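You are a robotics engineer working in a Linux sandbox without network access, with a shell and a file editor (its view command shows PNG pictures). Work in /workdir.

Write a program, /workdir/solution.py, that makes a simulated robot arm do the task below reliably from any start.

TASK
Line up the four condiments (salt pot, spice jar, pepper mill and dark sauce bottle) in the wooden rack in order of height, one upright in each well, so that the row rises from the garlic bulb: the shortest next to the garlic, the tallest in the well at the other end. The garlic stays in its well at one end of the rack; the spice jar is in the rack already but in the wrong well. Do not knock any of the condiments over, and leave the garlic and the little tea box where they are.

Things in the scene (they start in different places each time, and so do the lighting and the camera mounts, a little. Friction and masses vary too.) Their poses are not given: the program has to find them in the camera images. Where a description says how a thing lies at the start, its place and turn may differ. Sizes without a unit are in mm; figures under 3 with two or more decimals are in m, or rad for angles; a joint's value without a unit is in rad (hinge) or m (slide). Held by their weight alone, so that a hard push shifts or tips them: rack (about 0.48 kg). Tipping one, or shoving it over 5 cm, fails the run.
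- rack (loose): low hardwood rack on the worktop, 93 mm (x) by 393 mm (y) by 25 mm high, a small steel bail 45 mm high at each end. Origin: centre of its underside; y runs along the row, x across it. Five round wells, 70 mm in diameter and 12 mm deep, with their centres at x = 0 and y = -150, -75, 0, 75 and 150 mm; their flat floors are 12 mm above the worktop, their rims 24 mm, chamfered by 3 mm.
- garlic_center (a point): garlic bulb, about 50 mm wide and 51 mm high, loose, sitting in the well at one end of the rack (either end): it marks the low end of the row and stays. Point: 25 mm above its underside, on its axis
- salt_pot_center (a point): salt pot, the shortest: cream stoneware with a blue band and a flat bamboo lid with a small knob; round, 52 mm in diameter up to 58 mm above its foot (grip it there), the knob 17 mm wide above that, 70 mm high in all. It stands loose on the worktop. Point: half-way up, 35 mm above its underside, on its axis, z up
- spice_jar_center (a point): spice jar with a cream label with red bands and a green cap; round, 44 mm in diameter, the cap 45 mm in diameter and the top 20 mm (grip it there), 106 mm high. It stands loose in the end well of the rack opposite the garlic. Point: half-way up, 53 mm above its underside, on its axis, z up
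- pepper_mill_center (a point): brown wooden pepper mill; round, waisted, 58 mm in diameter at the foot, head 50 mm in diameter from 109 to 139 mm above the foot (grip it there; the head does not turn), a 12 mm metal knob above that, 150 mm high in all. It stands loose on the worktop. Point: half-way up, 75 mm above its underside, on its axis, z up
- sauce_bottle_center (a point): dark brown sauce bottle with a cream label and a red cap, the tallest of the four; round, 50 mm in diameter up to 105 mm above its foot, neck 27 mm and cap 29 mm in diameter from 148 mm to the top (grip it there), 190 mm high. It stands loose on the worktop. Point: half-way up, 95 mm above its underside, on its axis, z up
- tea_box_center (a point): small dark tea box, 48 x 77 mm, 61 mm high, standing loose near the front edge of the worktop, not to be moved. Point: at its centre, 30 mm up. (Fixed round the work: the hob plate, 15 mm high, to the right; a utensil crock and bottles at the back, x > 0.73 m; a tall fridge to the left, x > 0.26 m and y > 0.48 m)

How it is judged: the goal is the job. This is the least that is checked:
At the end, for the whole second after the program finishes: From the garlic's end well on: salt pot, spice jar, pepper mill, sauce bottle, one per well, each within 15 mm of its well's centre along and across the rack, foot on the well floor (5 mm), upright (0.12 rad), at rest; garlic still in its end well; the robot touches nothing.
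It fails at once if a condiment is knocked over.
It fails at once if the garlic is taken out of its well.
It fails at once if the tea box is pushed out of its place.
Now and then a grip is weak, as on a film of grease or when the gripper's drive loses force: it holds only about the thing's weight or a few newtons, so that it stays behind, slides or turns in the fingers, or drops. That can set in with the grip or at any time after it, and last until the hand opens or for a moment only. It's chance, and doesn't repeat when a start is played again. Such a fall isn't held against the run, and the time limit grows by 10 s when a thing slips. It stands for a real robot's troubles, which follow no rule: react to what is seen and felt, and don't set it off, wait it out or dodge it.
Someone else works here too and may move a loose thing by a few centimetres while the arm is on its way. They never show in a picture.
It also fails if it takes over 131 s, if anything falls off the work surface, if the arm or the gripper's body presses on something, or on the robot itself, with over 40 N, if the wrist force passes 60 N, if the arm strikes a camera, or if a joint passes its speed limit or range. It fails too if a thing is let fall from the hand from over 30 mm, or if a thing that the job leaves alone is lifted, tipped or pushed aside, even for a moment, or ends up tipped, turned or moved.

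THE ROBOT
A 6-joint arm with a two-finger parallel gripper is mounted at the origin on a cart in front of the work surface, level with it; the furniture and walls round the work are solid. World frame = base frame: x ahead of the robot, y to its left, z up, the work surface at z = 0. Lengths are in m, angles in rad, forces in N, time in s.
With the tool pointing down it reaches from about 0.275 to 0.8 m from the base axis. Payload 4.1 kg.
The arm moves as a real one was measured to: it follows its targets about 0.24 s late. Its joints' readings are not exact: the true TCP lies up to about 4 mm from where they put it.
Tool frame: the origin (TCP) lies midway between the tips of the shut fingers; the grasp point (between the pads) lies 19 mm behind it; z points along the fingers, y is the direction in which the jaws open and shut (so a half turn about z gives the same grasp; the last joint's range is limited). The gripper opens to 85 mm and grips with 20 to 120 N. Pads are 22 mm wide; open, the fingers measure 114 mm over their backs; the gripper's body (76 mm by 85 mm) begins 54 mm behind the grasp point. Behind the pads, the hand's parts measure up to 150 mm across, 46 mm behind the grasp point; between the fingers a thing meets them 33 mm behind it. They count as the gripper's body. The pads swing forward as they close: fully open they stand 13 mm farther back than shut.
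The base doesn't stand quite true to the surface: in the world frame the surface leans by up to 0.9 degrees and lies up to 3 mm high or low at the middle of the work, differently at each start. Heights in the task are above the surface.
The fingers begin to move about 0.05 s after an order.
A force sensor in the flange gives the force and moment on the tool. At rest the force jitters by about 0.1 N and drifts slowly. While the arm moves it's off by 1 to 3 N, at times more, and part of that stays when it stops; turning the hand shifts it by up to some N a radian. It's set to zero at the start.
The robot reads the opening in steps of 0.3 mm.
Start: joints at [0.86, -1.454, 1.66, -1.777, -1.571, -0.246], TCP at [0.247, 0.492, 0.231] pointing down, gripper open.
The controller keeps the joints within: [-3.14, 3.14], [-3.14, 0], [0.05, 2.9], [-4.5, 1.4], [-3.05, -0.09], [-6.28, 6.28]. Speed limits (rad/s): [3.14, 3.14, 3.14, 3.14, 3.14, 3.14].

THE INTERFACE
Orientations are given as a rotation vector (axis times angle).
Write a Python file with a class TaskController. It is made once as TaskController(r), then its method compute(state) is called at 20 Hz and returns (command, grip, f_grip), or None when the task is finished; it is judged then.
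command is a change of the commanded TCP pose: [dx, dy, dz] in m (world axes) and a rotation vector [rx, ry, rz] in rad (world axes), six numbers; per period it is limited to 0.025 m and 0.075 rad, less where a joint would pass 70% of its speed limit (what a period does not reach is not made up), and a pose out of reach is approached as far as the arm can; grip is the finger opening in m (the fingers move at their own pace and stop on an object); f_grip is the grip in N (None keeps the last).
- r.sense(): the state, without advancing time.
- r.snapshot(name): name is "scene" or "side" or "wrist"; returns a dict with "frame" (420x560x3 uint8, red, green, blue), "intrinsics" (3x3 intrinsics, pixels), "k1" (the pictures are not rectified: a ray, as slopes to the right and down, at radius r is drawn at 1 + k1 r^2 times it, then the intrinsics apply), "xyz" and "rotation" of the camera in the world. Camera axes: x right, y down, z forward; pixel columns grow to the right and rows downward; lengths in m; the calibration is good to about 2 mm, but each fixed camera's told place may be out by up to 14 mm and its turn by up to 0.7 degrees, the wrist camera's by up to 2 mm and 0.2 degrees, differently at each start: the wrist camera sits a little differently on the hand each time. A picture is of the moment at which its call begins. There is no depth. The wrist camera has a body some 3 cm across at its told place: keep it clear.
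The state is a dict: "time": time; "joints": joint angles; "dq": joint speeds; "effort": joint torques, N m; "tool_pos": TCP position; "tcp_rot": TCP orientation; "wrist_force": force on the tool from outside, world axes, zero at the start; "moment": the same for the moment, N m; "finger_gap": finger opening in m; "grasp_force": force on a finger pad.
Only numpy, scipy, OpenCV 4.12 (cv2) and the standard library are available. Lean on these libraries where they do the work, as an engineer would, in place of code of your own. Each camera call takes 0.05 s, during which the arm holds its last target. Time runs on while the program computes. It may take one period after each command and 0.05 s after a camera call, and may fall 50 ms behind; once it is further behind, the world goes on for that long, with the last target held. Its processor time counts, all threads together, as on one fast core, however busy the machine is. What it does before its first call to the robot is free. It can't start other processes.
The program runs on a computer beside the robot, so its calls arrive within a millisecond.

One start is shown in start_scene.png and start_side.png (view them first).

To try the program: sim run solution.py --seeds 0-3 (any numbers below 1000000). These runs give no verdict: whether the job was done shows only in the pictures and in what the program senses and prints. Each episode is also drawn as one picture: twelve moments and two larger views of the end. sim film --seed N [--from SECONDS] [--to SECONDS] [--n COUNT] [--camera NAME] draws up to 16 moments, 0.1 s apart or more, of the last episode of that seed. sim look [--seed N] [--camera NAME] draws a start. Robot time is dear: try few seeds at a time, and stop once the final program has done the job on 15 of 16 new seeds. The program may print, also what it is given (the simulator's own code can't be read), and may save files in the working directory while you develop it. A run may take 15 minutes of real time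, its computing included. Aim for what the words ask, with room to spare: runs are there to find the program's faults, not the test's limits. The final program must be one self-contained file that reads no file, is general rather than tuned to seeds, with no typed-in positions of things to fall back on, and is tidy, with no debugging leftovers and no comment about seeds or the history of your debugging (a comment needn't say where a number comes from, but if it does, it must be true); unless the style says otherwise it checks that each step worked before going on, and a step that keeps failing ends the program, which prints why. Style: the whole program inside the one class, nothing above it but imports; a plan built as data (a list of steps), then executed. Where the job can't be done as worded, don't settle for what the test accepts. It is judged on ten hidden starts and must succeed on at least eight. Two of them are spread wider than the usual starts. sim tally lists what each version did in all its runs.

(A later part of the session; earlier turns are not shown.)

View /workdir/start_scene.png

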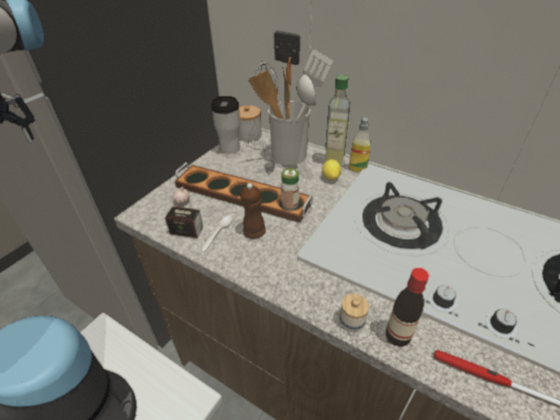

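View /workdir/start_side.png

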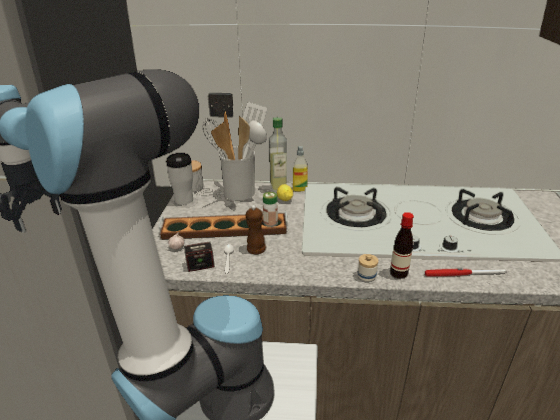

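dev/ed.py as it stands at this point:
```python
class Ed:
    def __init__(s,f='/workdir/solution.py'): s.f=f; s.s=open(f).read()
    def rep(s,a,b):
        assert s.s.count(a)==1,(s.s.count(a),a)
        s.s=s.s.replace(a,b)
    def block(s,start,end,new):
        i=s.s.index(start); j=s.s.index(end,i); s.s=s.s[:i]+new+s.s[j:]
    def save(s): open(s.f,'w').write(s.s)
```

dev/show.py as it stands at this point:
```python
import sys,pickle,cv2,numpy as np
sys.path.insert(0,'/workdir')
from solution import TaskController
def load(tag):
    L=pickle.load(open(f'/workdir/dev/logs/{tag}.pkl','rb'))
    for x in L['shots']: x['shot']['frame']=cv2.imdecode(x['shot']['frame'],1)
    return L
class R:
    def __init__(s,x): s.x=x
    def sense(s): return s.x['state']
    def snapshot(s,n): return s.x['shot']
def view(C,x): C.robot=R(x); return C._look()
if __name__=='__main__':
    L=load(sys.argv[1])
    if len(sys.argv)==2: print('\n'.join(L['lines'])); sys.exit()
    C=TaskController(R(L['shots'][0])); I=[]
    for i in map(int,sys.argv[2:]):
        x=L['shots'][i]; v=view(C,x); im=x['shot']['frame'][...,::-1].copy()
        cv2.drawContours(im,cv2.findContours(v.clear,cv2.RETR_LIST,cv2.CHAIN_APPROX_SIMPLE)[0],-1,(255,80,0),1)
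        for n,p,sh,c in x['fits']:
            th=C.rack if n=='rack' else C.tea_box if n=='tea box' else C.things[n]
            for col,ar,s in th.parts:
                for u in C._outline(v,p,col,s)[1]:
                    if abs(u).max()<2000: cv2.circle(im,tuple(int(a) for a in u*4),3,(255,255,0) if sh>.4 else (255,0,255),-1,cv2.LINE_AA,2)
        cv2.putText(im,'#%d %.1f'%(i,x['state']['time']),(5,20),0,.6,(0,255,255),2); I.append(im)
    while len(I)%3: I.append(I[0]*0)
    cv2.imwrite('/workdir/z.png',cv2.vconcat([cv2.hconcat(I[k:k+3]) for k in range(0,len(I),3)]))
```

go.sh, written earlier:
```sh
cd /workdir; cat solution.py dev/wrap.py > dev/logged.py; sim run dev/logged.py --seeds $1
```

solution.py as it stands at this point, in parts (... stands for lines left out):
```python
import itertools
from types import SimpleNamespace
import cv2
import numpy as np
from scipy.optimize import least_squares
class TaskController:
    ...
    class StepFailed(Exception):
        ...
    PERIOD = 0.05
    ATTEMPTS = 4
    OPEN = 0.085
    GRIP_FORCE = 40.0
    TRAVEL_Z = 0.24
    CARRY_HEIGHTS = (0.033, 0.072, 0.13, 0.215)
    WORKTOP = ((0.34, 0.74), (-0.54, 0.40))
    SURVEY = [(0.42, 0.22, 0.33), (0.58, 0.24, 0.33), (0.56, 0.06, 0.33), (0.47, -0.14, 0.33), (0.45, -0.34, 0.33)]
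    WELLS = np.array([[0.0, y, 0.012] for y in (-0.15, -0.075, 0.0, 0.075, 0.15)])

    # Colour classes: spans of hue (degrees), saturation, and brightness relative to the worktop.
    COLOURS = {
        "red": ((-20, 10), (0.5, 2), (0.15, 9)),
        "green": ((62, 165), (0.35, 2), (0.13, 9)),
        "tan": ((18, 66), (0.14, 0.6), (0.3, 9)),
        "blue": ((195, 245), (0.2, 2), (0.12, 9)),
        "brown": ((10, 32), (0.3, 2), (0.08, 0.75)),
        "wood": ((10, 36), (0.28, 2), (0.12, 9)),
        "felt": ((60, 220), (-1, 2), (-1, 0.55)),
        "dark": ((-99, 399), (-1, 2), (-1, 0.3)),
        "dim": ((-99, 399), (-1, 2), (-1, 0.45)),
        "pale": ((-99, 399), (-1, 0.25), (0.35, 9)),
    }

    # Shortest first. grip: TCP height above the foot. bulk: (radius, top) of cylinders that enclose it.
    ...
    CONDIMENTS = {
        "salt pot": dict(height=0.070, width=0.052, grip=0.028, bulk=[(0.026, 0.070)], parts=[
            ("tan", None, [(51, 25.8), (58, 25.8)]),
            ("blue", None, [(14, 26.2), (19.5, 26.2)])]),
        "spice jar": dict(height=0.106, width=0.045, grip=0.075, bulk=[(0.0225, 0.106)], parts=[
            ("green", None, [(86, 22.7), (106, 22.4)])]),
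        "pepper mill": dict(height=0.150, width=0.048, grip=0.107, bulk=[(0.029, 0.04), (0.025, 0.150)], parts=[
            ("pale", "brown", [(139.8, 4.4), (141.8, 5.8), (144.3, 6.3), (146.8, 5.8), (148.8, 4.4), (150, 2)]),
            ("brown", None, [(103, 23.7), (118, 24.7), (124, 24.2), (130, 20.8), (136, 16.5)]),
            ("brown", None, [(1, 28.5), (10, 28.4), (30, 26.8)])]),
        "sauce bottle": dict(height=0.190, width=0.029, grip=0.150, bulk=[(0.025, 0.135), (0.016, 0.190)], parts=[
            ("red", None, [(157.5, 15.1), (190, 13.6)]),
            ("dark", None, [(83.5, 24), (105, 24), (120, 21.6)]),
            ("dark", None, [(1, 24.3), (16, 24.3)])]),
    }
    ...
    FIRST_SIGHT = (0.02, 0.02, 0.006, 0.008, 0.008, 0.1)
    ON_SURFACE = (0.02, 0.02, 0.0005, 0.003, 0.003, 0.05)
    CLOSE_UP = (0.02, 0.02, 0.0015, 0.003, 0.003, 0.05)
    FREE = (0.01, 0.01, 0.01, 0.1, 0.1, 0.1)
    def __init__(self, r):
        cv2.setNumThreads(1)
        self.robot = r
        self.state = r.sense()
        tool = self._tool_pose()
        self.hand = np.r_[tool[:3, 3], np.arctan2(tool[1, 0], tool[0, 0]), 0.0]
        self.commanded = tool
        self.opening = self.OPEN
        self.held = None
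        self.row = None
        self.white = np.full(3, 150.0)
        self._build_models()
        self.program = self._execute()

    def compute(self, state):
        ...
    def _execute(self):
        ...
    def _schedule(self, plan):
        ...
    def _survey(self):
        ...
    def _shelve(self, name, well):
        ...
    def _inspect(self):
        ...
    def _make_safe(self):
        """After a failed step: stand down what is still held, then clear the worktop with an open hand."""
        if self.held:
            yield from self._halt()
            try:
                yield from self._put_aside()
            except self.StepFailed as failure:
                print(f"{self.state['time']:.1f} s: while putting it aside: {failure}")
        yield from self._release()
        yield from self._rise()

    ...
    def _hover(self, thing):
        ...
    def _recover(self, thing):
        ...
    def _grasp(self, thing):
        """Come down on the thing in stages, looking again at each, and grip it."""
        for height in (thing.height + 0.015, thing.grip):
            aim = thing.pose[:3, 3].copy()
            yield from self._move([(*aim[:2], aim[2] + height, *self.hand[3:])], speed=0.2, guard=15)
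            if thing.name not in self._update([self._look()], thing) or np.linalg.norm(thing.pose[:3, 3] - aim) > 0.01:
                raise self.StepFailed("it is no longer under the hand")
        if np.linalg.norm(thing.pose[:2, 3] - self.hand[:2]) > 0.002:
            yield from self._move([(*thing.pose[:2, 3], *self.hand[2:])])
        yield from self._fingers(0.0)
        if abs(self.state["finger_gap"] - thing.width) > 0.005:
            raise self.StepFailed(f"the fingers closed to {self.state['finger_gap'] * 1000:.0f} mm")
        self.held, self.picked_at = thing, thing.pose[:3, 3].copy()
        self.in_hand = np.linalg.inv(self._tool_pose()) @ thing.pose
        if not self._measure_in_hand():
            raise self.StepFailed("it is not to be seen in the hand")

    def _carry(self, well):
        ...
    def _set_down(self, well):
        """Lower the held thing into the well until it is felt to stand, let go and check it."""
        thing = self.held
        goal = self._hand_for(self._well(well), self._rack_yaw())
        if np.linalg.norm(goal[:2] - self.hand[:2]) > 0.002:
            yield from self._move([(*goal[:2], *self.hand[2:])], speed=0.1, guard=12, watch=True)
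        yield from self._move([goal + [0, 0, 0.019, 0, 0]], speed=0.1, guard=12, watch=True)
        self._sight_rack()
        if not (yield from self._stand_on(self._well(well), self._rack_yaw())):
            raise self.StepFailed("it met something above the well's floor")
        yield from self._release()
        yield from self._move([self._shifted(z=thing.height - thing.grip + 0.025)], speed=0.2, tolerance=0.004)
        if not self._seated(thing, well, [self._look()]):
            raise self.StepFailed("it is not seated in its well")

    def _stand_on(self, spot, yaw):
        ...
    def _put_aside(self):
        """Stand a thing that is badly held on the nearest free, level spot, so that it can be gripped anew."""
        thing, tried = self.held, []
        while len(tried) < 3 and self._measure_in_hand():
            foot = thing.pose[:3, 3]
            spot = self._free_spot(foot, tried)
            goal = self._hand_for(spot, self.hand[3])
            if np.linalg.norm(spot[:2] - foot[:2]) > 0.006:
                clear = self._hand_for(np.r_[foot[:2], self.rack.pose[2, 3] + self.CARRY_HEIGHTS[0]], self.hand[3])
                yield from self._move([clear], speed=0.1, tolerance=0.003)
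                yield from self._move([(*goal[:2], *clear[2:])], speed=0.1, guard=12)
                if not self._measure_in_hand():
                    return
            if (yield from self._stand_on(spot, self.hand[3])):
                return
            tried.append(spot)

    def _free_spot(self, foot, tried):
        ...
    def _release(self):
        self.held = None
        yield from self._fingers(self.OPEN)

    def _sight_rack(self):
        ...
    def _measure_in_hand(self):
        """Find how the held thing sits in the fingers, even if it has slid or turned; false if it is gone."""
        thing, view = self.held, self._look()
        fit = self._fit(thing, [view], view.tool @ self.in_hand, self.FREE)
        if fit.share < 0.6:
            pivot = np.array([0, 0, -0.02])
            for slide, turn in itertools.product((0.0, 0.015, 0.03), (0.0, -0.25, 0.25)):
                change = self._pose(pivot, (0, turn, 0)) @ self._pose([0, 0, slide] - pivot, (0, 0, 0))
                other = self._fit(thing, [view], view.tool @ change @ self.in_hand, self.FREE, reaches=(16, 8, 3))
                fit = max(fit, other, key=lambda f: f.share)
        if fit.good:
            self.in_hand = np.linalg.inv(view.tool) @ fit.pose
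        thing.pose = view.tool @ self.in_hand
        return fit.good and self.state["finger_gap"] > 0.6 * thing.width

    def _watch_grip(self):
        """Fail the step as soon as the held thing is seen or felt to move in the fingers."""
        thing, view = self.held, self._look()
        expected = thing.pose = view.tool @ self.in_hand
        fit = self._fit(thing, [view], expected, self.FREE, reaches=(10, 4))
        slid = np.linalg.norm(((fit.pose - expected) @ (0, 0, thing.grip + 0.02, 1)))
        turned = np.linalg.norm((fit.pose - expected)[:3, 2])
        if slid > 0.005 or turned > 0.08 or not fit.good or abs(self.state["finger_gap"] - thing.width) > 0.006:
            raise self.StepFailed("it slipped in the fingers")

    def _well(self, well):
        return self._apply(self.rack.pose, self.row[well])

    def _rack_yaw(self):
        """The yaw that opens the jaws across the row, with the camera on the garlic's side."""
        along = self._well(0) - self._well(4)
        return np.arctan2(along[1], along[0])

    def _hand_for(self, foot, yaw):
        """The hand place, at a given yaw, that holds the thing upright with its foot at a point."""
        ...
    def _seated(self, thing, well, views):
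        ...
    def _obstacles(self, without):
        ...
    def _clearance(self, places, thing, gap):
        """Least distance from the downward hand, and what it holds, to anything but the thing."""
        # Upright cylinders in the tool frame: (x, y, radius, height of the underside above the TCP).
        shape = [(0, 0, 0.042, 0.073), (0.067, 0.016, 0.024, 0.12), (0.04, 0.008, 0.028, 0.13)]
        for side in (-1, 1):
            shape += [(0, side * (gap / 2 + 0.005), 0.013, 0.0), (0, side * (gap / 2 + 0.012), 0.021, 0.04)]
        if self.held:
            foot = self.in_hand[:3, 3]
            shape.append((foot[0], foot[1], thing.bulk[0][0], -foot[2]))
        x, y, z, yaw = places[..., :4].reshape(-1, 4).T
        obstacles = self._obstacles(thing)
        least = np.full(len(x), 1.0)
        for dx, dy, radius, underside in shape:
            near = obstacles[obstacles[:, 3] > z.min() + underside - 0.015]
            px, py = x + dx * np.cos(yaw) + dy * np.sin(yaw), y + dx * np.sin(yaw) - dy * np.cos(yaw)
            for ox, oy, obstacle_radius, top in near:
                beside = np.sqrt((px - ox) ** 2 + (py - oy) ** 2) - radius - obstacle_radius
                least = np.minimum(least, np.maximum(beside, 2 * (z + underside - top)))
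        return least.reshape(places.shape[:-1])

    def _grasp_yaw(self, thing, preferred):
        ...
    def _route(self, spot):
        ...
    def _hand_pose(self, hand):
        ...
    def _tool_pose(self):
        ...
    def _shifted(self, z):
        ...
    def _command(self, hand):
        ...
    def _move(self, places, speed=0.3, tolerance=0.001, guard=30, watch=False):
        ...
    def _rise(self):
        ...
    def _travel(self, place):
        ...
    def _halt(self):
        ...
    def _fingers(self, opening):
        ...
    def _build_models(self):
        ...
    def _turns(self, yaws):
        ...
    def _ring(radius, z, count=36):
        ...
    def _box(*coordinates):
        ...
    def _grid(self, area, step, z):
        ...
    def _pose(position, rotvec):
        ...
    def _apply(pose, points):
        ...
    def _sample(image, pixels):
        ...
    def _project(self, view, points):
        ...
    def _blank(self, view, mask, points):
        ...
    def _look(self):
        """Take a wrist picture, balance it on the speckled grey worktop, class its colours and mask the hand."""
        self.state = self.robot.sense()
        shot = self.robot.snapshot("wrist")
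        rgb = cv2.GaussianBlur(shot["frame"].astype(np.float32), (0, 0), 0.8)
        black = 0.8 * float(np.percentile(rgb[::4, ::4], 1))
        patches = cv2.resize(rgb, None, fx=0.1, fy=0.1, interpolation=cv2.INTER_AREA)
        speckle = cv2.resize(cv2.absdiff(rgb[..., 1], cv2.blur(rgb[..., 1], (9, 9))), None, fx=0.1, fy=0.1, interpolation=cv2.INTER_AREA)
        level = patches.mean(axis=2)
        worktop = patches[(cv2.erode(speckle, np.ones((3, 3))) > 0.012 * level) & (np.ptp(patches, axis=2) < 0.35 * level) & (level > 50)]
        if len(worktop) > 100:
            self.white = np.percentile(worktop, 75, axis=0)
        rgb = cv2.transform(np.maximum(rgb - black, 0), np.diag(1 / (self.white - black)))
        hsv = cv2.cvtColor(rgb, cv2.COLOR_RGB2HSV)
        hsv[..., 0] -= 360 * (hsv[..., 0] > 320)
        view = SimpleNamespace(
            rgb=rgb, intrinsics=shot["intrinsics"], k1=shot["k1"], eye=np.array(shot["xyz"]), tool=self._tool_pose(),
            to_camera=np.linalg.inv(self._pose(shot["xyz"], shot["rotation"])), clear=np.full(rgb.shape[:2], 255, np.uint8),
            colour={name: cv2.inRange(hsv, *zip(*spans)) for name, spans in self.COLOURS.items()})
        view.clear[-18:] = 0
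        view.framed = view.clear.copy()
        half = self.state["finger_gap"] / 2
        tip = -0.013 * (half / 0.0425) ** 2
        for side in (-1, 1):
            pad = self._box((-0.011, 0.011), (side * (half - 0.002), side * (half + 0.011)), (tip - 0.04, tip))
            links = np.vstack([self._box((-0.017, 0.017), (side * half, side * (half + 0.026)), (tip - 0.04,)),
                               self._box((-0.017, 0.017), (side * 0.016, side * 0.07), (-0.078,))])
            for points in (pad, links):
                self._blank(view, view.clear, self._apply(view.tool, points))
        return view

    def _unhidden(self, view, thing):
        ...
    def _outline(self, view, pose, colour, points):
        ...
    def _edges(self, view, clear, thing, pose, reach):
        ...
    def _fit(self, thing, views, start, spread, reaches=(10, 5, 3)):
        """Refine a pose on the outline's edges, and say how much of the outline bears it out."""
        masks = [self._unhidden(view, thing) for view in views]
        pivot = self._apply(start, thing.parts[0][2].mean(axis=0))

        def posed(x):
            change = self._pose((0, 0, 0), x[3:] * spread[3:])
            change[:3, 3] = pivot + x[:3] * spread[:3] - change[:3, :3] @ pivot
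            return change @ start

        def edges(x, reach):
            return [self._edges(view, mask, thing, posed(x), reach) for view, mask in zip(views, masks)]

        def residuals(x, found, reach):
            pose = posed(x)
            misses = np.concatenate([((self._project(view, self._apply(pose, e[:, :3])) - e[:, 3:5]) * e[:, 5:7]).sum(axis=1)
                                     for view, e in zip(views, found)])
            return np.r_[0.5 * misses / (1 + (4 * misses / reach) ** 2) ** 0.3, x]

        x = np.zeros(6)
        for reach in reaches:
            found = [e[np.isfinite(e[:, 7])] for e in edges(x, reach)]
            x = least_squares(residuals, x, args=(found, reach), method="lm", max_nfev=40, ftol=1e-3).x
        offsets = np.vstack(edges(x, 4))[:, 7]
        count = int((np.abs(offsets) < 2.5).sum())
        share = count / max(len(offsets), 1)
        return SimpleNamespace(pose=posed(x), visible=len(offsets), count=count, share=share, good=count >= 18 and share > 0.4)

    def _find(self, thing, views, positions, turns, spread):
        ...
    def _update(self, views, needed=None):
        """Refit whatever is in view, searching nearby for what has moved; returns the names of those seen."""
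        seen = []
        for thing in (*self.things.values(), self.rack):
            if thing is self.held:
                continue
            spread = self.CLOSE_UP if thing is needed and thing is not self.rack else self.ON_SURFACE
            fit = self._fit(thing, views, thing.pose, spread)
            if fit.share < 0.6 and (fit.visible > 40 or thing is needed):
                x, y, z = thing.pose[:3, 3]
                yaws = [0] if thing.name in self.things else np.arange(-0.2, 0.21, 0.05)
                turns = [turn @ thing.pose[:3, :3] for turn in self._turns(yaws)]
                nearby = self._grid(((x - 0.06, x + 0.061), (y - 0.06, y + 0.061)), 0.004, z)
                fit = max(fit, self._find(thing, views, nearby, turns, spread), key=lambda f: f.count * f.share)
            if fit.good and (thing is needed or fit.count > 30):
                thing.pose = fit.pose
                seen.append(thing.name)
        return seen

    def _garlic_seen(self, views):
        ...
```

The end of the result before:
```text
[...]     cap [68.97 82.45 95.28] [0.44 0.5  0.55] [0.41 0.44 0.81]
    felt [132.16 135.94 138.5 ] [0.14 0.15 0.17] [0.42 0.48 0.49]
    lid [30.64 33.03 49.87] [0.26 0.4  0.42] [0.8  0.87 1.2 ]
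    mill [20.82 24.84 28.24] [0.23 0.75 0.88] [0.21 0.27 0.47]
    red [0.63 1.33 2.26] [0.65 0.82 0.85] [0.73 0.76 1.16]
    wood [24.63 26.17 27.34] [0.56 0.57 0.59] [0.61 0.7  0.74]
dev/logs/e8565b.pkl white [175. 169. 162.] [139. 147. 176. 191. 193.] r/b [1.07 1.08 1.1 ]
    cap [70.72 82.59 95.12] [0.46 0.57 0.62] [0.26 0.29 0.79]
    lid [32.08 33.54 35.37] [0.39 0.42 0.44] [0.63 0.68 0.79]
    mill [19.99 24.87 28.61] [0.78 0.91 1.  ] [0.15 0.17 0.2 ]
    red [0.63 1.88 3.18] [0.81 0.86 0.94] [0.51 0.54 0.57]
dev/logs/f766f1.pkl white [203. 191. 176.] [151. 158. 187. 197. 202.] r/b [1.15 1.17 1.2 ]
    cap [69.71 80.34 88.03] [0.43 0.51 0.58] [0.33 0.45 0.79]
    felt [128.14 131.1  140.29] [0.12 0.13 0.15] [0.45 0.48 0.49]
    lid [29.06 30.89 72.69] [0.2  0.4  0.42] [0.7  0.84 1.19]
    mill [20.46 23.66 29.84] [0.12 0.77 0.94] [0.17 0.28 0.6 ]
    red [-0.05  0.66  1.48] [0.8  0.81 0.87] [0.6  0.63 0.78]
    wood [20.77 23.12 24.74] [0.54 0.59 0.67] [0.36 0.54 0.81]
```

```bash
cd /workdir; python3 - <<'E'
import sys;sys.path.insert(0,'dev')
from ed import Ed
e=Ed();rep=e.rep;block=e.block
rep('"tan": ((18, 66), (0.14, 0.6), (0.3, 9))','"tan": ((20, 80), (0.15, 0.56), (0.3, 9))')
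rep('"green": ((62, 165), (0.35, 2), (0.13, 9))','"green": ((55, 165), (0.33, 2), (0.1, 9))')
rep('"felt": ((60, 220), (-1, 2), (-1, 0.55))','"felt": ((60, 220), (0.04, 2), (-1, 0.7))')
rep('"brown": ((10, 32), (0.3, 2), (0.08, 0.75))','"brown": ((10, 34), (0.28, 2), (0.06, 0.7))')
rep("count >= 18 and share > 0.4","count >= 18 and share > 0.5")
rep("if fit.share < 0.6 and (fit.visible","if fit.share < 0.7 and (fit.visible")
rep("        if fit.share < 0.6:\n","        if fit.share < 0.7:\n")
rep('''            raise self.StepFailed("it is not to be seen in the hand")
''','''            raise self.StepFailed("it is not to be seen in the hand")
        self.as_gripped = self.in_hand
''')
block("    def _watch_grip","    def _well(",'''    def _watch_grip(self):
        """Track the held thing, and fail the step as soon as it is seen or felt to slide or turn."""
        thing, view = self.held, self._look()
        fit = self._fit(thing, [view], view.tool @ self.in_hand, self.FREE, reaches=(10, 4))
        if fit.good:
            self.in_hand = np.linalg.inv(view.tool) @ fit.pose
        thing.pose = view.tool @ self.in_hand
        change = self.in_hand - self.as_gripped
        slid = np.linalg.norm(change @ (0, 0, thing.grip + 0.02, 1))
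        # The mill's round head may settle a little sideways between the pads without harm.
        turned = abs(change[0, 2]) > 0.08 or abs(self.in_hand[1, 2]) > 0.12
        if slid > 0.005 or turned or not fit.good or abs(self.state["finger_gap"] - thing.width) > 0.006:
            raise self.StepFailed("it slipped in the fingers")

''')
rep('''        self.held = None
        yield from self._fingers(self.OPEN)''','''        if self.held:
            self.held.pose = self._pose(self.held.pose[:3, 3], (0, 0, 0))
        self.held = None
        yield from self._fingers(self.OPEN)''')
rep('''            goal = self._hand_for(spot, self.hand[3])
            if np.linalg.norm(spot[:2] - foot[:2]) > 0.006:
''','''            if foot[2] < spot[2] + 0.008:
                spot = np.r_[foot[:2], min(spot[2], foot[2])]
            goal = self._hand_for(spot, self.hand[3])
            if np.linalg.norm(spot[:2] - foot[:2]) > 0.006:
''')
rep('''        goal = self._hand_for(self._well(well), self._rack_yaw())
        if np.linalg.norm(goal[:2]''','''        goal = self._hand_for(self._well(well), self._rack_yaw())
        if np.linalg.norm(goal[:2]''')
e.save()
E
bash dev/go.sh 9-16
```

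```text
seed 9: ran (81.1 s, 1.6 s of it while the program computed)
  peaks (forces smoothed over 0.04 s; joint_speed as a share of its limit): {'wrist_N': 28.11, 'joint_speed': 0.55}; upsets: ['salt_pot was moved 22 mm at 23.8 s']
  printed:
    log 86c1dd
      19.5 stand spice jar True hand +0.9 foot +1.2
      20.8 seated spice jar True [0.8 0.2 1.3] [0. 0.] 0.91 64
    24.6 s: shelve salt pot 1, attempt 1: it is no longer under the hand
    31.1 s: shelve salt pot 1, attempt 2: it slipped in the fingers
      33.0 stand salt pot True hand +0.1 foot +0.2
      44.9 stand salt pot True hand +1.6 foot +1.6
      46.2 seated salt pot True [ 0.7 -1.5 -0. ] [-0.    0.04] 0.62 59
      59.5 stand sauce bottle True hand +3.6 foot +4.0
      61.0 seated sauce bottle True [-0.7  0.2  5.2] [ 0.01 -0.  ] 0.82 80
      75.3 stand pepper mill True hand +4.5 foot +4.5
      76.7 seated pepper mill True [0.3 0.2 5.3] [ 0.01 -0.01] 0.77 86
      79.5 seated salt pot True [ 1.1 -1.1  0.9] [ 0. -0.] 1.00 38
      79.5 seated spice jar True [2.  1.2 0.4] [-0. -0.] 0.86 32
      79.5 seated pepper mill True [-1.4  0.8  2.4] [ 0.02 -0.01] 0.69 106
      79.5 seated sauce bottle True [ 3.5 -0.2  2.2] [-0.02  0.01] 0.67 63
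    The condiments stand in the rack in order of height.
seed 10: ran (71.16 s, 1.51 s of it while the program computed)
  peaks (forces smoothed over 0.04 s; joint_speed as a share of its limit): {'wrist_N': 17.04, 'joint_speed': 0.41}
  printed:
    log 2247c2
      18.6 stand spice jar True hand -3.9 foot +0.7
      19.9 seated spice jar True [1.1 2.9 2.1] [0. 0.] 0.99 72
      29.4 stand sauce bottle True hand +2.8 foot +3.1
      30.9 seated sauce bottle True [-1.  -0.4  3.1] [0.01 0.  ] 0.86 84
    35.8 s: shelve pepper mill 3, attempt 1: it slipped in the fingers
      37.2 stand pepper mill True hand -3.8 foot +0.6
      48.0 stand pepper mill True hand +5.6 foot +4.8
      49.4 seated pepper mill True [ 0.1 -0.   5.6] [0.02 0.  ] 0.78 87
      65.3 stand salt pot True hand +2.5 foot +2.7
      66.7 seated salt pot True [0.5 0.9 3.1] [ 0.01 -0.02] 0.90 86
      69.6 seated salt pot True [0.2 0.6 1.8] [ 0. -0.] 0.95 36
      69.6 seated spice jar True [0.7 3.7 1.4] [-0. -0.] 1.00 39
      69.6 seated pepper mill True [-1.7 -0.4  3.6] [0.03 0.  ] 0.86 117
      69.6 seated sauce bottle True [-0.3 -0.5  0.7] [ 0.01 -0.  ] 0.89 68
    The condiments stand in the rack in order of height.
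seed 11: ran (69.77 s, 1.37 s of it while the program computed)
  peaks (forces smoothed over 0.04 s; joint_speed as a share of its limit): {'wrist_N': 16.57, 'joint_speed': 0.53}
  printed:
    log c66848
    The garlic is not in its well. It is left alone; the row rises towards the jar's first well.
      20.9 stand spice jar True hand +1.8 foot +2.2
      22.2 seated spice jar True [2.5 0.4 2.2] [-0.01  0.  ] 0.99 69
      34.2 stand pepper mill True hand +3.7 foot +3.7
      35.5 seated pepper mill True [-0.1  0.1  5.4] [0.   0.02] 0.89 101
      47.9 stand salt pot True hand +2.3 foot +2.4
      49.2 seated salt pot True [-0.4  0.1  2.6] [0. 0.] 0.83 77
      63.9 stand sauce bottle True hand +3.4 foot +3.7
      65.4 seated sauce bottle True [0.2 0.5 5.3] [-0.01 -0.01] 0.91 91
      68.3 seated salt pot True [ 0.2 -0.4  1.9] [-0.  0.] 1.00 38
      68.3 seated spice jar True [ 2.9 -0.2  1. ] [-0.    0.01] 0.98 44
      68.3 seated pepper mill True [-1.   1.4  2.2] [0.02 0.02] 0.77 116
      68.3 seated sauce bottle True [0.8 1.6 1.3] [-0.01  0.  ] 0.77 72
    The condiments stand in the rack in order of height.
seed 12: ran (63.92 s, 1.37 s of it while the program computed)
  peaks (forces smoothed over 0.04 s; joint_speed as a share of its limit): {'wrist_N': 15.39, 'joint_speed': 0.41}
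  printed:
    log 92b980
      17.6 stand spice jar True hand +1.4 foot +1.8
      19.0 seated spice jar True [-1.5 -1.4  1.1] [-0.01  0.01] 0.99 69
      30.5 stand salt pot True hand +1.7 foot +2.0
      31.9 seated salt pot True [ 0.2 -0.4  1.8] [-0.01  0.02] 0.82 78
      43.9 stand pepper mill True hand +3.7 foot +3.2
      45.3 seated pepper mill True [ 0.  -0.1  3.1] [0.01 0.01] 0.89 99
      58.1 stand sauce bottle True hand +2.3 foot +2.5
      59.6 seated sauce bottle True [-0.4 -0.8  3. ] [-0.01  0.02] 0.92 87
      62.4 seated salt pot True [-0.6  1.4  1.2] [ 0. -0.] 0.92 35
      62.4 seated spice jar True [-3.2 -0.2  0.7] [-0. -0.] 0.98 44
      62.4 seated pepper mill True [-1.7  0.1  4.8] [0.02 0.01] 0.85 116
      62.4 seated sauce bottle True [-2.4  7.7  0.5] [ 0.01 -0.04] 0.74 60
    The condiments stand in the rack in order of height.
seed 13: ran (65.83 s, 1.23 s of it while the program computed)
  peaks (forces smoothed over 0.04 s; joint_speed as a share of its limit): {'wrist_N': 17.19, 'joint_speed': 0.41}; upsets: ['salt_pot was moved 32 mm at 10.0 s']
  printed:
    log 5d97d0
      17.7 stand spice jar True hand +0.4 foot +0.7
      19.0 seated spice jar True [-0.4 -1.1  0.9] [-0.01  0.01] 0.99 69
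      31.7 stand salt pot True hand +1.2 foot +1.4
      33.1 seated salt pot True [0.7 0.9 1.9] [ 0.   -0.02] 0.91 87
      46.0 stand pepper mill True hand +4.2 foot +4.1
      47.3 seated pepper mill True [-0.1  0.1  4.1] [-0.01  0.  ] 0.84 94
      60.0 stand sauce bottle True hand +2.0 foot +2.1
      61.5 seated sauce bottle True [-0.4 -0.4  3. ] [0.01 0.  ] 0.87 85
      64.3 seated salt pot True [0.3 0.7 1.9] [ 0. -0.] 1.00 38
      64.3 seated spice jar True [-3.  -0.2  0.4] [ 0. -0.] 1.00 45
      64.3 seated pepper mill True [-1.8 -1.3  2.2] [-0.    0.01] 0.78 105
      64.3 seated sauce bottle True [ 0.  -0.9  1.6] [0.01 0.  ] 0.87 66
    The condiments stand in the rack in order of height.
seed 14: ran (66.13 s, 1.77 s of it while the program computed)
  peaks (forces smoothed over 0.04 s; joint_speed as a share of its limit): {'wrist_N': 14.63, 'joint_speed': 0.55}
  printed:
    log b19305
      19.4 stand spice jar True hand +0.4 foot +0.8
      20.8 seated spice jar True [1.2 0.6 1. ] [-0.01 -0.  ] 1.00 70
      31.0 stand sauce bottle True hand +2.3 foot +2.5
      32.5 seated sauce bottle True [0.3 0.3 3.9] [-0.01 -0.  ] 0.90 89
      45.1 stand pepper mill True hand +4.1 foot +4.3
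      46.5 seated pepper mill True [-0.1  0.1  4.1] [0.01 0.  ] 0.78 87
    58.3 s: shelve salt pot 1, attempt 1: the rack is not to be seen
      60.4 stand salt pot True hand +1.6 foot +1.9
      62.3 seated salt pot True [ 1.4 -1.7  4.7] [ 0.   -0.01] 0.64 29
      64.5 seated salt pot True [ 1.3 -1.4  1.7] [-0.  0.] 0.97 38
      64.5 seated spice jar True [1.3 0.7 0.3] [-0. -0.] 0.97 36
      64.5 seated pepper mill True [-1.4  0.7  1.8] [ 0.01 -0.  ] 0.57 86
      64.5 seated sauce bottle True [1.4 0.8 1.7] [-0.02 -0.  ] 0.83 80
    The condiments stand in the rack in order of height.
seed 15: ran (69.51 s, 1.46 s of it while the program computed)
  peaks (forces smoothed over 0.04 s; joint_speed as a share of its limit): {'wrist_N': 18.0, 'joint_speed': 0.53}
  printed:
    log cee90e
      19.4 stand spice jar True hand +1.1 foot +1.6
      20.7 seated spice jar True [-1.2 -2.1  2. ] [-0.01 -0.01] 1.00 71
      32.9 stand salt pot True hand +1.1 foot +1.1
      34.2 seated salt pot True [ 0.3 -0.6 -0.9] [-0.    0.01] 0.87 82
      47.7 stand sauce bottle True hand +4.4 foot +4.5
      49.2 seated sauce bottle True [0.7 0.3 6. ] [-0.01 -0.02] 0.92 87
      63.8 stand pepper mill True hand +4.6 foot +4.6
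      65.2 seated pepper mill True [0.4 0.3 5.1] [0. 0.] 0.88 99
      67.9 seated salt pot True [ 0.1 -2.   0.1] [-0. -0.] 1.00 38
      67.9 seated spice jar True [-1.1 -2.8  0.1] [0.01 0.  ] 1.00 41
      67.9 seated pepper mill True [-0.6  1.7  3.4] [ 0. -0.] 0.78 119
      67.9 seated sauce bottle True [0.9 1.2 2. ] [-0.01 -0.02] 0.73 67
    The condiments stand in the rack in order of height.
seed 16: ran (67.21 s, 1.61 s of it while the program computed)
  peaks (forces smoothed over 0.04 s; joint_speed as a share of its limit): {'wrist_N': 17.04, 'joint_speed': 0.41}; upsets: ['salt_pot was moved 20 mm at 34.4 s']
  printed:
    log 689e7f
      18.7 stand spice jar True hand +0.9 foot +1.1
      20.1 seated spice jar True [-0.2 -3.3  1.1] [-0.01  0.  ] 1.00 70
      31.2 stand pepper mill True hand +4.6 foot +3.8
      32.5 seated pepper mill True [ 0.3 -0.5  4.4] [-0.01 -0.01] 0.88 99
      44.6 stand sauce bottle True hand +2.3 foot +2.4
      46.1 seated sauce bottle True [-0.2 -0.7  3.5] [-0.    0.02] 0.88 86
      61.4 stand salt pot True hand +1.8 foot +1.8
      62.8 seated salt pot True [ 0.7  0.2 -0.8] [-0.01 -0.03] 0.74 70
      65.7 seated salt pot True [0.1 0.8 0.7] [ 0. -0.] 1.00 38
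      65.7 seated spice jar True [-0.7 -3.5  0.3] [-0.01  0.  ] 0.96 48
      65.7 seated pepper mill True [-0.5 -1.8  4.1] [-0.01 -0.  ] 0.67 87
      65.7 seated sauce bottle True [ 1.  -0.6  1.8] [-0.    0.01] 0.82 62
    The condiments stand in the rack in order of height.
seed 9 drawn, picture: /workdir/pics/film_27_9.png
seed 10 drawn, picture: /workdir/pics/film_27_10.png
seed 11 drawn, picture: /workdir/pics/film_27_11.png
seed 12 drawn, picture: /workdir/pics/film_27_12.png
seed 13 drawn, picture: /workdir/pics/film_27_13.png
seed 14 drawn, picture: /workdir/pics/film_27_14.png
seed 15 drawn, picture: /workdir/pics/film_27_15.png
seed 16 drawn, picture: /workdir/pics/film_27_16.png
8 run
```

```bash
cd /workdir; f(){ echo "== $1"; python3 dev/show.py $1 | awk -v a=$2 -v b=$3 '$1>a && $1<b'| cut -c1-165 | grep -E "$4"; }; f 86c1dd 22 34 "salt|ROUTE"; f 2247c2 15.5 19 "jar"; f 2247c2 35 38 mill; f b19305 54 63 "rack|stand|ROUTE|fit salt"; f 92b980 60 63 sauce
```

```text
== 86c1dd
23.12 #54 fit salt pot [418.  -87.1  -1.1] [ 0. -0.] d [-3.3 -0.9 -0.3] 0.98 41
23.12 #54 fit salt pot [418.  -87.2  -1.8] [0.    0.004] d [-0.1 -0.1 -0.7] 0.98 41
24.62 #55 fit salt pot [416.2 -87.8  -1.1] [ 0. -0.] d [-1.8 -0.7 -0. ] 0.05 5
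24.62 #55 fit salt pot [397.8 -97.2  -1.6] [-0. -0.] d [ 3.7  2.  -0.6] 0.70 66
24.62 #55 fit salt pot [362.  -99.1  -1.1] [ 0. -0.] d [0. 0. 0.] 0.00 0
24.62 #55 fit salt pot [ 401.2 -130.5   -1.1] [ 0. -0.] d [-0.9  0.6  0. ] 0.02 2
27.43 #56 fit salt pot [400.  -96.1  -1.8] [-0. -0.] d [ 2.2  1.1 -0.1] 0.98 41
27.43 #56 fit salt pot [399.9 -96.2  -2.1] [0.002 0.003] d [-0.  -0.1 -0.3] 0.95 41
28.93 #57 fit salt pot [399.3 -97.    0.7] [-0. -0.] d [-0.6 -0.9  2.5] 0.78 78
29.93 #58 fit salt pot [398.9 -97.5   1.8] [0.001 0.001] d [-0.4 -0.5  1.1] 0.86 119
30.38 #59 HELD salt pot [ 1.2  2.  27. ] [-0.011 -0.006] d [-1.6 -0.   0.2] 0.81 117 gap 51.0 gf 40.2 [-6.   1.6  7.1] [400. -97.  29.]
30.38 ROUTE [[0.399, -0.097, 0.059, -1.939], [0.459, -0.034, 0.059, -1.685], [0.494, 0.003, 0.059, -1.368], [0.54, 0.037, 0.059, -1.241], [0.633, 0.093, 0.059, -1.24
30.48 #60 HELD salt pot [ 1.1  2.  27. ] [-0.01  -0.006] d [-0.  0.  0.] 0.79 115 gap 51.0 gf 40.2 [-5.9  1.8  7.5] [400. -97.  29.]
30.57 #61 HELD salt pot [ 1.2  2.  27.1] [-0.011 -0.007] d [ 0.  -0.  -0.1] 0.79 114 gap 51.0 gf 41.8 [-5.   0.9 -2.1] [399. -97.  29.]
30.68 #62 HELD salt pot [ 1.2  2.  27.1] [-0.011 -0.006] d [ 0. -0.  0.] 0.80 117 gap 51.0 gf 41.8 [-4.7  1.  -2.2] [399. -97.  31.]
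30.77 #63 HELD salt pot [ 1.2  2.  27.1] [-0.011 -0.006] d [-0.  0.  0.] 0.80 116 gap 51.0 gf 41.8 [-4.4  1.3 -2. ] [399. -97.  35.]
30.88 #64 HELD salt pot [ 1.2  2.  27. ] [-0.011 -0.005] d [ 0. -0.  0.] 0.79 116 gap 51.0 gf 41.8 [-4.7  0.7 -1.9] [399. -97.  40.]
30.98 #65 HELD salt pot [ 1.2  1.9 27.4] [-0.011 -0.004] d [ 0.  -0.  -0.3] 0.79 116 gap 51.5 gf 17.8 [-4.7  1.3 -1.9] [399. -97.  47.]
31.07 #66 HELD salt pot [ 1.2  1.7 34. ] [-0.01  -0.001] d [ 0.2 -0.1 -6.6] 0.83 115 gap 50.8 gf 41.8 [-4.7  1.1 -1.7] [399. -97.  52.]
31.32 #67 HELD salt pot [ 1.3  1.8 34. ] [-0.011 -0.002] d [-0.1 -0.   0. ] 0.85 117 gap 50.8 gf 41.8 [-5.3  1.4 -2. ] [399. -97.  55.]
33.02 #68 HELD salt pot [ 1.3  1.9 33.9] [-0.011 -0.004] d [-0.1  0.   0.1] 0.86 118 gap 50.8 gf 43.1 [-5.5  1.5 13.4] [400. -97.  36.]
33.02 stand salt pot True hand +0.1 foot +0.2 [ 0.397 -0.097  0.002] [-5.5  1.5 13.4]
== 2247c2
15.60 #43 HELD spice jar [-2.3 -0.7 74.2] [0.028 0.002] d [-0.4 -0.3 -0.2] 0.91 90 gap 44.8 gf 11.5 [-0.  -1.5 -1.1] [618. 123. 108.]
15.70 #44 HELD spice jar [-2.1 -0.6 74.2] [0.026 0.002] d [0.  0.1 0. ] 0.91 90 gap 44.8 gf 11.5 [-0.2 -1.4 -1.1] [618. 123. 108.]
15.80 #45 HELD spice jar [-1.9 -0.5 74.1] [0.024 0.   ] d [0.2 0.2 0.1] 0.89 89 gap 44.8 gf 11.5 [ 0.3 -1.3 -1.4] [617. 122. 108.]
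15.90 #46 HELD spice jar [-1.2 -0.2 74. ] [ 0.017 -0.002] d [0.2 0.7 0.1] 0.92 92 gap 44.8 gf 11.5 [-0.2 -1.4 -1.3] [617. 122. 108.]
16.00 #47 HELD spice jar [-0.9 -0.6 74. ] [0.014 0.002] d [-0.4  0.3 -0. ] 0.92 92 gap 44.8 gf 11.5 [ 0.1 -1.4 -1. ] [617. 121. 108.]
16.10 #48 HELD spice jar [-1.2 -0.5 74.1] [0.017 0.001] d [ 0.1 -0.3 -0.1] 0.93 93 gap 44.8 gf 11.5 [ 0.1 -1.5 -0.8] [616. 121. 108.]
16.20 #49 HELD spice jar [-2.9 -0.5 74.2] [0.035 0.001] d [ 0.  -1.7 -0.1] 0.91 90 gap 44.8 gf 11.5 [ 0.1 -1.4 -1.1] [616. 121. 107.]
16.30 #50 HELD spice jar [-3.1 -1.1 74.2] [0.037 0.007] d [-0.6 -0.1  0. ] 0.89 88 gap 44.8 gf 11.5 [ 0.1 -0.9 -1.1] [616. 121. 105.]
16.40 #51 HELD spice jar [-3.3 -1.2 74.3] [0.038 0.008] d [-0.1 -0.2 -0.1] 0.88 87 gap 44.8 gf 11.5 [ 0.1 -0.9 -0.9] [616. 121. 105.]
18.55 #53 HELD spice jar [-0.4 -0.7 69.5] [0.002 0.001] d [0.5 2.9 4.8] 0.82 74 gap 44.3 gf 39.9 [-0.1 -1.   5.5] [618. 122.  82.]
18.55 stand spice jar True hand -3.9 foot +0.7 [0.616 0.119 0.011] [-0.1 -1.   5.5]
== 2247c2
35.35 #102 HELD pepper mill [  0.6  -2.  106.4] [0.    0.011] d [-1.3 -0.   0.5] 0.87 144 gap 46.4 gf 39.9 [-0.7 -0.6  6.8] [ 399. -189.  110.]
35.45 #103 HELD pepper mill [  1.2  -4.1 106.2] [0.004 0.027] d [-2.1  0.5  0.2] 0.88 144 gap 46.4 gf 33.1 [ 0.2 -1.3  0.2] [ 399. -189.  109.]
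35.55 #104 HELD pepper mill [  0.1  -3.8 106.5] [0.008 0.025] d [ 0.3 -1.1 -0.2] 0.88 144 gap 47.1 gf 11.6 [-0.1 -1.1 -0.6] [ 399. -189.  110.]
35.65 #105 HELD pepper mill [ -0.   -3.8 108.7] [0.008 0.025] d [-0.  -0.1 -2.2] 0.88 142 gap 47.1 gf 11.2 [ 0.3 -0.9 -0.8] [ 399. -189.  112.]
35.75 #106 HELD pepper mill [ -0.1  -3.8 112.5] [0.006 0.025] d [-0.  -0.  -3.8] 0.91 143 gap 47.1 gf 10.5 [-0.3 -1.  -1.7] [ 399. -189.  116.]
36.00 #107 HELD pepper mill [  0.1  -4.1 118.1] [-0.     0.027] d [-0.3  0.2 -5.6] 0.91 138 gap 46.9 gf 11.0 [-0.2 -1.5  1.5] [ 399. -189.  121.]
37.20 #108 HELD pepper mill [  0.1  -4.1 112.7] [0.002 0.027] d [0.  0.  5.4] 0.87 137 gap 47.1 gf 11.2 [-0.1 -1.  -0.3] [ 399. -189.  116.]
37.20 stand pepper mill True hand -3.8 foot +0.6 [ 0.395 -0.189  0.003] [-0.1 -1.  -0.3]
== b19305
56.85 #219 fit rack [647.7 169.2  -0.3] [-0.008  0.002] d [ 4.1 -0.   0. ] 0.86 82
56.85 ROUTE [[0.594, 0.034, 0.062, -1.197], [0.613, 0.056, 0.062, -1.203], [0.621, 0.066, 0.062, -1.21], [0.635, 0.077, 0.062, -1.213], [0.675, 0.1, 0.062, -1.213]] 
58.30 #234 fit rack [644.9 169.3  -0.3] [-0.008  0.003] d [-2.8  0.1  0.1] 0.37 56
58.30 #234 fit rack [663.7 121.8  -0.2] [-0.008  0.002] d [-0.1 -3.4  0.1] 0.21 28
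58.30 #234 fit rack [644.9 169.3  -0.2] [-0.008  0.003] d [  1.2 -11.9   0.1] 0.37 56
58.30 #234 fit rack [635.  194.2  -0.3] [-0.008  0.002] d [19.3  1.  -0. ] 0.21 25
60.35 stand salt pot True hand +1.6 foot +1.9 [0.674 0.099 0.012] [-0.6  0.8  6.6]
62.30 #237 fit salt pot [673.9  98.8  14.6] [ 0. -0.] d [-0.3 -0.3  0.7] 0.63 29
62.30 #237 fit salt pot [673.8  98.8  14.5] [ 0. -0.] d [ 3.7 -0.3  0.6] 0.63 29
62.30 #237 fit salt pot [616.4 141.4  13.9] [ 0. -0.] d [-5.7  2.3  0. ] 0.15 8
62.30 #237 fit salt pot [695.2  78.2  13.8] [0. 0.] d [ 5.1  3.1 -0.1] 0.22 10
62.30 #237 fit rack [645.5 170.   -0.3] [-0.008  0.002] d [-2.2  0.8  0. ] 0.63 116
62.30 #237 fit rack [645.5 170.   -0.3] [-0.008  0.002] d [-2.2  0.8  0. ] 0.63 116
62.30 #237 fit rack [663.6 123.5  -0.3] [-0.008  0.002] d [-0.1 -1.7  0.1] 0.45 79
62.30 #237 fit rack [618.6 239.4  -0.3] [-0.008  0.002] d [ 2.9 10.2  0. ] 0.67 78
62.30 #237 fit salt pot [674.   98.4  16.8] [ 0.001 -0.006] d [ 0.1 -0.4  2.2] 0.64 29
== 92b980
62.42 #234 fit sauce bottle [636.7  19.7  13.9] [-0.  0.] d [-1.4  1.5  0. ] 0.83 63
62.42 #234 fit sauce bottle [635.2  26.5  14.3] [ 0.007 -0.037] d [-1.5  6.8  0.4] 0.74 60
```

```bash
cd /workdir; python3 dev/show.py b19305 219 234 237; python3 - <<'E'
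import sys;sys.path.insert(0,'dev')
from show import *
L=load('b19305');C=TaskController(R(L['shots'][0]));I=[]
for i in range(0,238):
    if i%10 and i not in(219,234,237): continue
    v=view(C,L['shots'][i])
    if i in (219,234,237):
        I.append(cv2.merge([v.colour['felt'],v.colour['wood'],v.colour['tan']]));print(C.white); h=cv2.cvtColor(v.rgb,cv2.COLOR_RGB2HSV); print(h[60:240:15,270].round(2))
cv2.imwrite('z.png',cv2.vconcat([cv2.imread('z.png'),cv2.hconcat(I)]))
E
```

View /workdir/z.png

```text
[167.22743 159.74455 150.8807 ]
[[2.0855e+02 2.0000e-02 1.1900e+00]
 [1.1970e+01 1.0000e-02 9.8000e-01]
 [3.5221e+02 1.0000e-02 1.0400e+00]
 [4.3800e+01 1.0000e-02 8.7000e-01]
 [2.1238e+02 1.0000e-02 1.1400e+00]
 [1.0970e+01 3.0000e-02 5.3000e-01]
 [3.3939e+02 1.0000e-02 6.3000e-01]
 [3.2070e+01 2.0000e-02 6.8000e-01]
 [3.2983e+02 1.0000e-02 6.4000e-01]
 [3.2190e+01 2.0000e-02 6.7000e-01]
 [2.1814e+02 2.7000e-01 3.5000e-01]
 [3.0100e+01 1.3000e-01 6.9000e-01]]
[178.37865 169.0031  160.12196]
[[1.5430e+01 4.0000e-02 1.3000e+00]
 [1.3620e+01 5.0000e-02 1.2900e+00]
 [1.7690e+01 4.0000e-02 1.2900e+00]
 [3.1910e+01 8.0000e-02 9.5000e-01]
 [1.7560e+01 1.3000e-01 5.2000e-01]
 [2.9520e+01 3.1000e-01 2.4000e-01]
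 [2.5470e+01 6.0000e-01 4.8000e-01]
 [2.4010e+01 5.8000e-01 5.1000e-01]
 [3.6900e+01 3.5000e-01 1.3000e-01]
 [4.8280e+01 4.6000e-01 1.3000e-01]
 [2.2699e+02 3.4000e-01 3.1000e-01]
 [3.2930e+01 1.3000e-01 6.6000e-01]]
[165.30608 157.04909 148.01701]
[[ 7.34  0.14  0.68]
 [ 7.71  0.12  0.69]
 [16.72  0.13  0.69]
 [21.87  0.17  0.39]
 [27.68  0.53  0.35]
 [36.21  0.41  0.19]
 [33.12  0.31  0.59]
 [33.75  0.42  0.67]
 [33.64  0.42  0.67]
 [33.76  0.42  0.66]
 [33.08  0.43  0.67]
 [71.76  0.23  0.3 ]]
```

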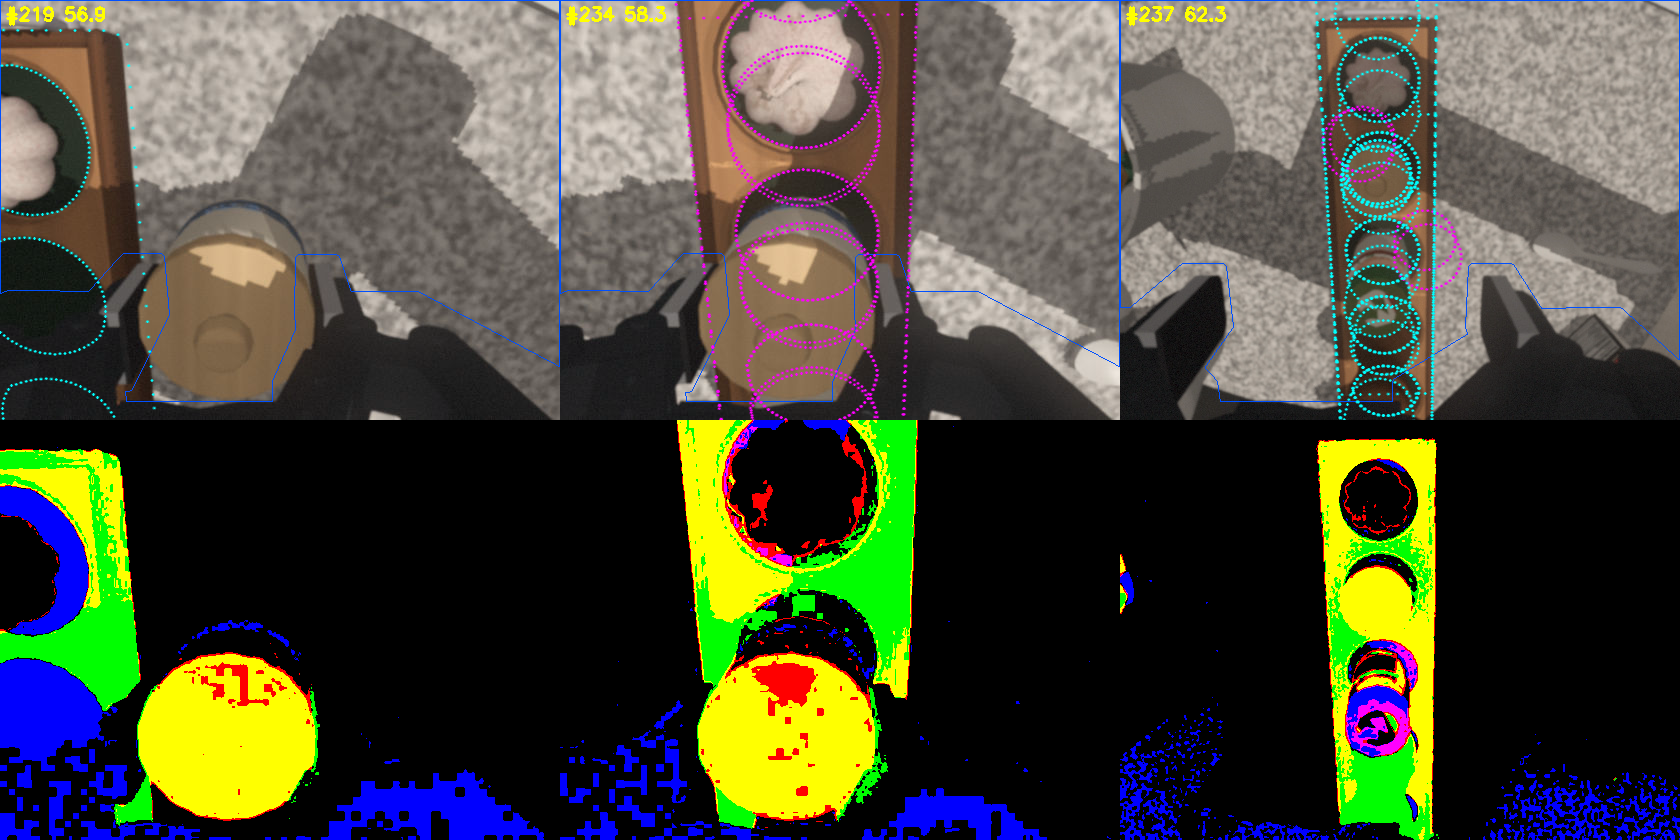

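```bash
cd /workdir; python3 - <<'E'
import sys;sys.path.insert(0,'dev')
from ed import Ed
e=Ed();rep=e.rep;block=e.block
rep('''        view.clear[-18:] = 0
''','''        view.colour["felt"] |= view.colour["dark"]
        view.clear[-18:] = 0
''')
rep('''            raise self.StepFailed("it slipped in the fingers")
''','''            raise self.StepFailed("it slipped in the fingers")
        if self.state["grasp_force"] < 0.45 * self.GRIP_FORCE:
            raise self.StepFailed("the grip has gone weak")
''')
rep("((x - 0.06, x + 0.061), (y - 0.06, y + 0.061))","((x - 0.048, x + 0.05), (y - 0.048, y + 0.05))")
e.save()
E
cat > dev/drop.py <<'E'

_L=TaskController
class TaskController(_L):
    """Test only: lets each thing go once in mid-carry."""
    ATTEMPTS=3
    WHICH=None
    def __init__(s,r):
        super().__init__(r); s.rng=np.random.default_rng(); s.done=set(); s.at=None
    def _route(s,spot):
        r=super()._route(spot)
        if s.held.name not in s.done and (s.WHICH is None or s.held.name in s.WHICH):
            s.done.add(s.held.name); s.at=s.state['time']+1.0+s.rng.uniform(0,1)*(np.linalg.norm(r[-1,:2]-r[0,:2])/.15+.6)
        return r
    def compute(s,st):
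        c=super().compute(st)
        if c is not None and s.at and st['time']>s.at:
            if not hasattr(s,'g') or s.g is None: s.g=st['finger_gap']; print('  %.1f DROP'%st['time'],s.held and s.held.name,st['tool_pos'])
            if st['time']<s.at+.3: return c[0],max(c[1],s.g+.003),c[2]
            s.at=s.g=None
        return c
E
cat > dev/godrop.sh <<'E'
cd /workdir; cat solution.py dev/wrap.py dev/drop.py > dev/dropped.py; [ -n "$2" ] && echo "TaskController.WHICH=$2" >> dev/dropped.py; sim run dev/dropped.py --seeds $1
E
bash dev/godrop.sh 17-20
```

```text
seed 17: ran (58.2 s, 1.5 s of it while the program computed)
  peaks (forces smoothed over 0.04 s; joint_speed as a share of its limit): {'wrist_N': 15.69, 'joint_speed': 0.53}
  printed:
    log d9b561
      16.0 DROP spice jar [0.606 0.224 0.113]
    16.2 s: shelve spice jar 2, attempt 1: it slipped in the fingers
      26.2 stand spice jar True hand +0.3 foot +0.7
      27.6 seated spice jar True [ 1.1 -0.5  0.6] [-0. -0.] 1.00 68
      35.3 DROP pepper mill [0.534 0.162 0.144]
    35.6 s: shelve pepper mill 3, attempt 1: it slipped in the fingers
    41.9 s: shelve pepper mill 3, attempt 2: the grip has gone weak
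      43.3 stand pepper mill True hand -3.9 foot +0.9
    52.6 s: shelve pepper mill 3, attempt 3: it slipped in the fingers
      55.6 stand pepper mill True hand +5.7 foot +5.8
    Stopped: 'shelve pepper mill 3' keeps failing.
seed 18: ran (32.12 s, 1.48 s of it while the program computed)
  peaks (forces smoothed over 0.04 s; joint_speed as a share of its limit): {'wrist_N': 4.18, 'joint_speed': 0.53}
  printed:
    log cfe1b7
      15.4 DROP spice jar [0.625 0.25  0.112]
    15.7 s: shelve spice jar 2, attempt 1: it slipped in the fingers
    22.3 s: shelve spice jar 2, attempt 2: the spice jar is not to be seen standing
    30.4 s: shelve spice jar 2, attempt 3: the spice jar is not to be seen standing
    Stopped: 'shelve spice jar 2' keeps failing.
seed 19: ran (86.4 s, 1.95 s of it while the program computed)
  peaks (forces smoothed over 0.04 s; joint_speed as a share of its limit): {'wrist_N': 27.69, 'joint_speed': 0.53}
  printed:
    log 738503
      15.9 DROP spice jar [0.604 0.252 0.109]
    16.1 s: shelve spice jar 2, attempt 1: it slipped in the fingers
      19.5 stand spice jar False hand +11.8 foot +11.7
      23.3 stand spice jar True hand +1.9 foot +2.8
      25.3 seated spice jar True [-8.4 -0.8  1.6] [-0. -0.] 0.98 44
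      33.2 DROP sauce bottle [0.575 0.263 0.186]
    33.4 s: shelve sauce bottle 4, attempt 1: it slipped in the fingers
      36.7 stand sauce bottle True hand +3.9 foot +3.9
      38.5 seated sauce bottle True [ 1.3 -0.8  6.1] [-0.02 -0.02] 0.86 80
    44.1 s: shelve salt pot 1, attempt 1: the grip has gone weak
      44.6 stand salt pot False hand +0.1 foot +0.9
      45.2 DROP salt pot [ 0.442 -0.28   0.028]
      45.8 stand salt pot True hand -4.0 foot +0.3
      58.4 stand salt pot True hand +1.7 foot +1.7
      59.8 seated salt pot True [ 1.  -0.8 -0.2] [-0.01  0.02] 0.73 69
      69.4 DROP pepper mill [0.484 0.037 0.144]
    69.6 s: shelve pepper mill 3, attempt 1: it slipped in the fingers
    76.4 s: shelve pepper mill 3, attempt 2: the pepper mill is not to be seen standing
    84.6 s: shelve pepper mill 3, attempt 3: the pepper mill is not to be seen standing
    Stopped: 'shelve pepper mill 3' keeps failing.
seed 20: ran (30.92 s, 1.47 s of it while the program computed)
  peaks (forces smoothed over 0.04 s; joint_speed as a share of its limit): {'wrist_N': 3.7, 'joint_speed': 0.55}
  printed:
    log 55a24c
      15.2 DROP spice jar [0.62  0.307 0.149]
    15.3 s: shelve spice jar 2, attempt 1: it slipped in the fingers
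    21.6 s: shelve spice jar 2, attempt 2: the spice jar is not to be seen standing
    29.2 s: shelve spice jar 2, attempt 3: the spice jar is not to be seen standing
    Stopped: 'shelve spice jar 2' keeps failing.
seed 17 drawn, picture: /workdir/pics/film_31_17.png
seed 18 drawn, picture: /workdir/pics/film_31_18.png
seed 19 drawn, picture: /workdir/pics/film_31_19.png
seed 20 drawn, picture: /workdir/pics/film_31_20.png
4 run
```

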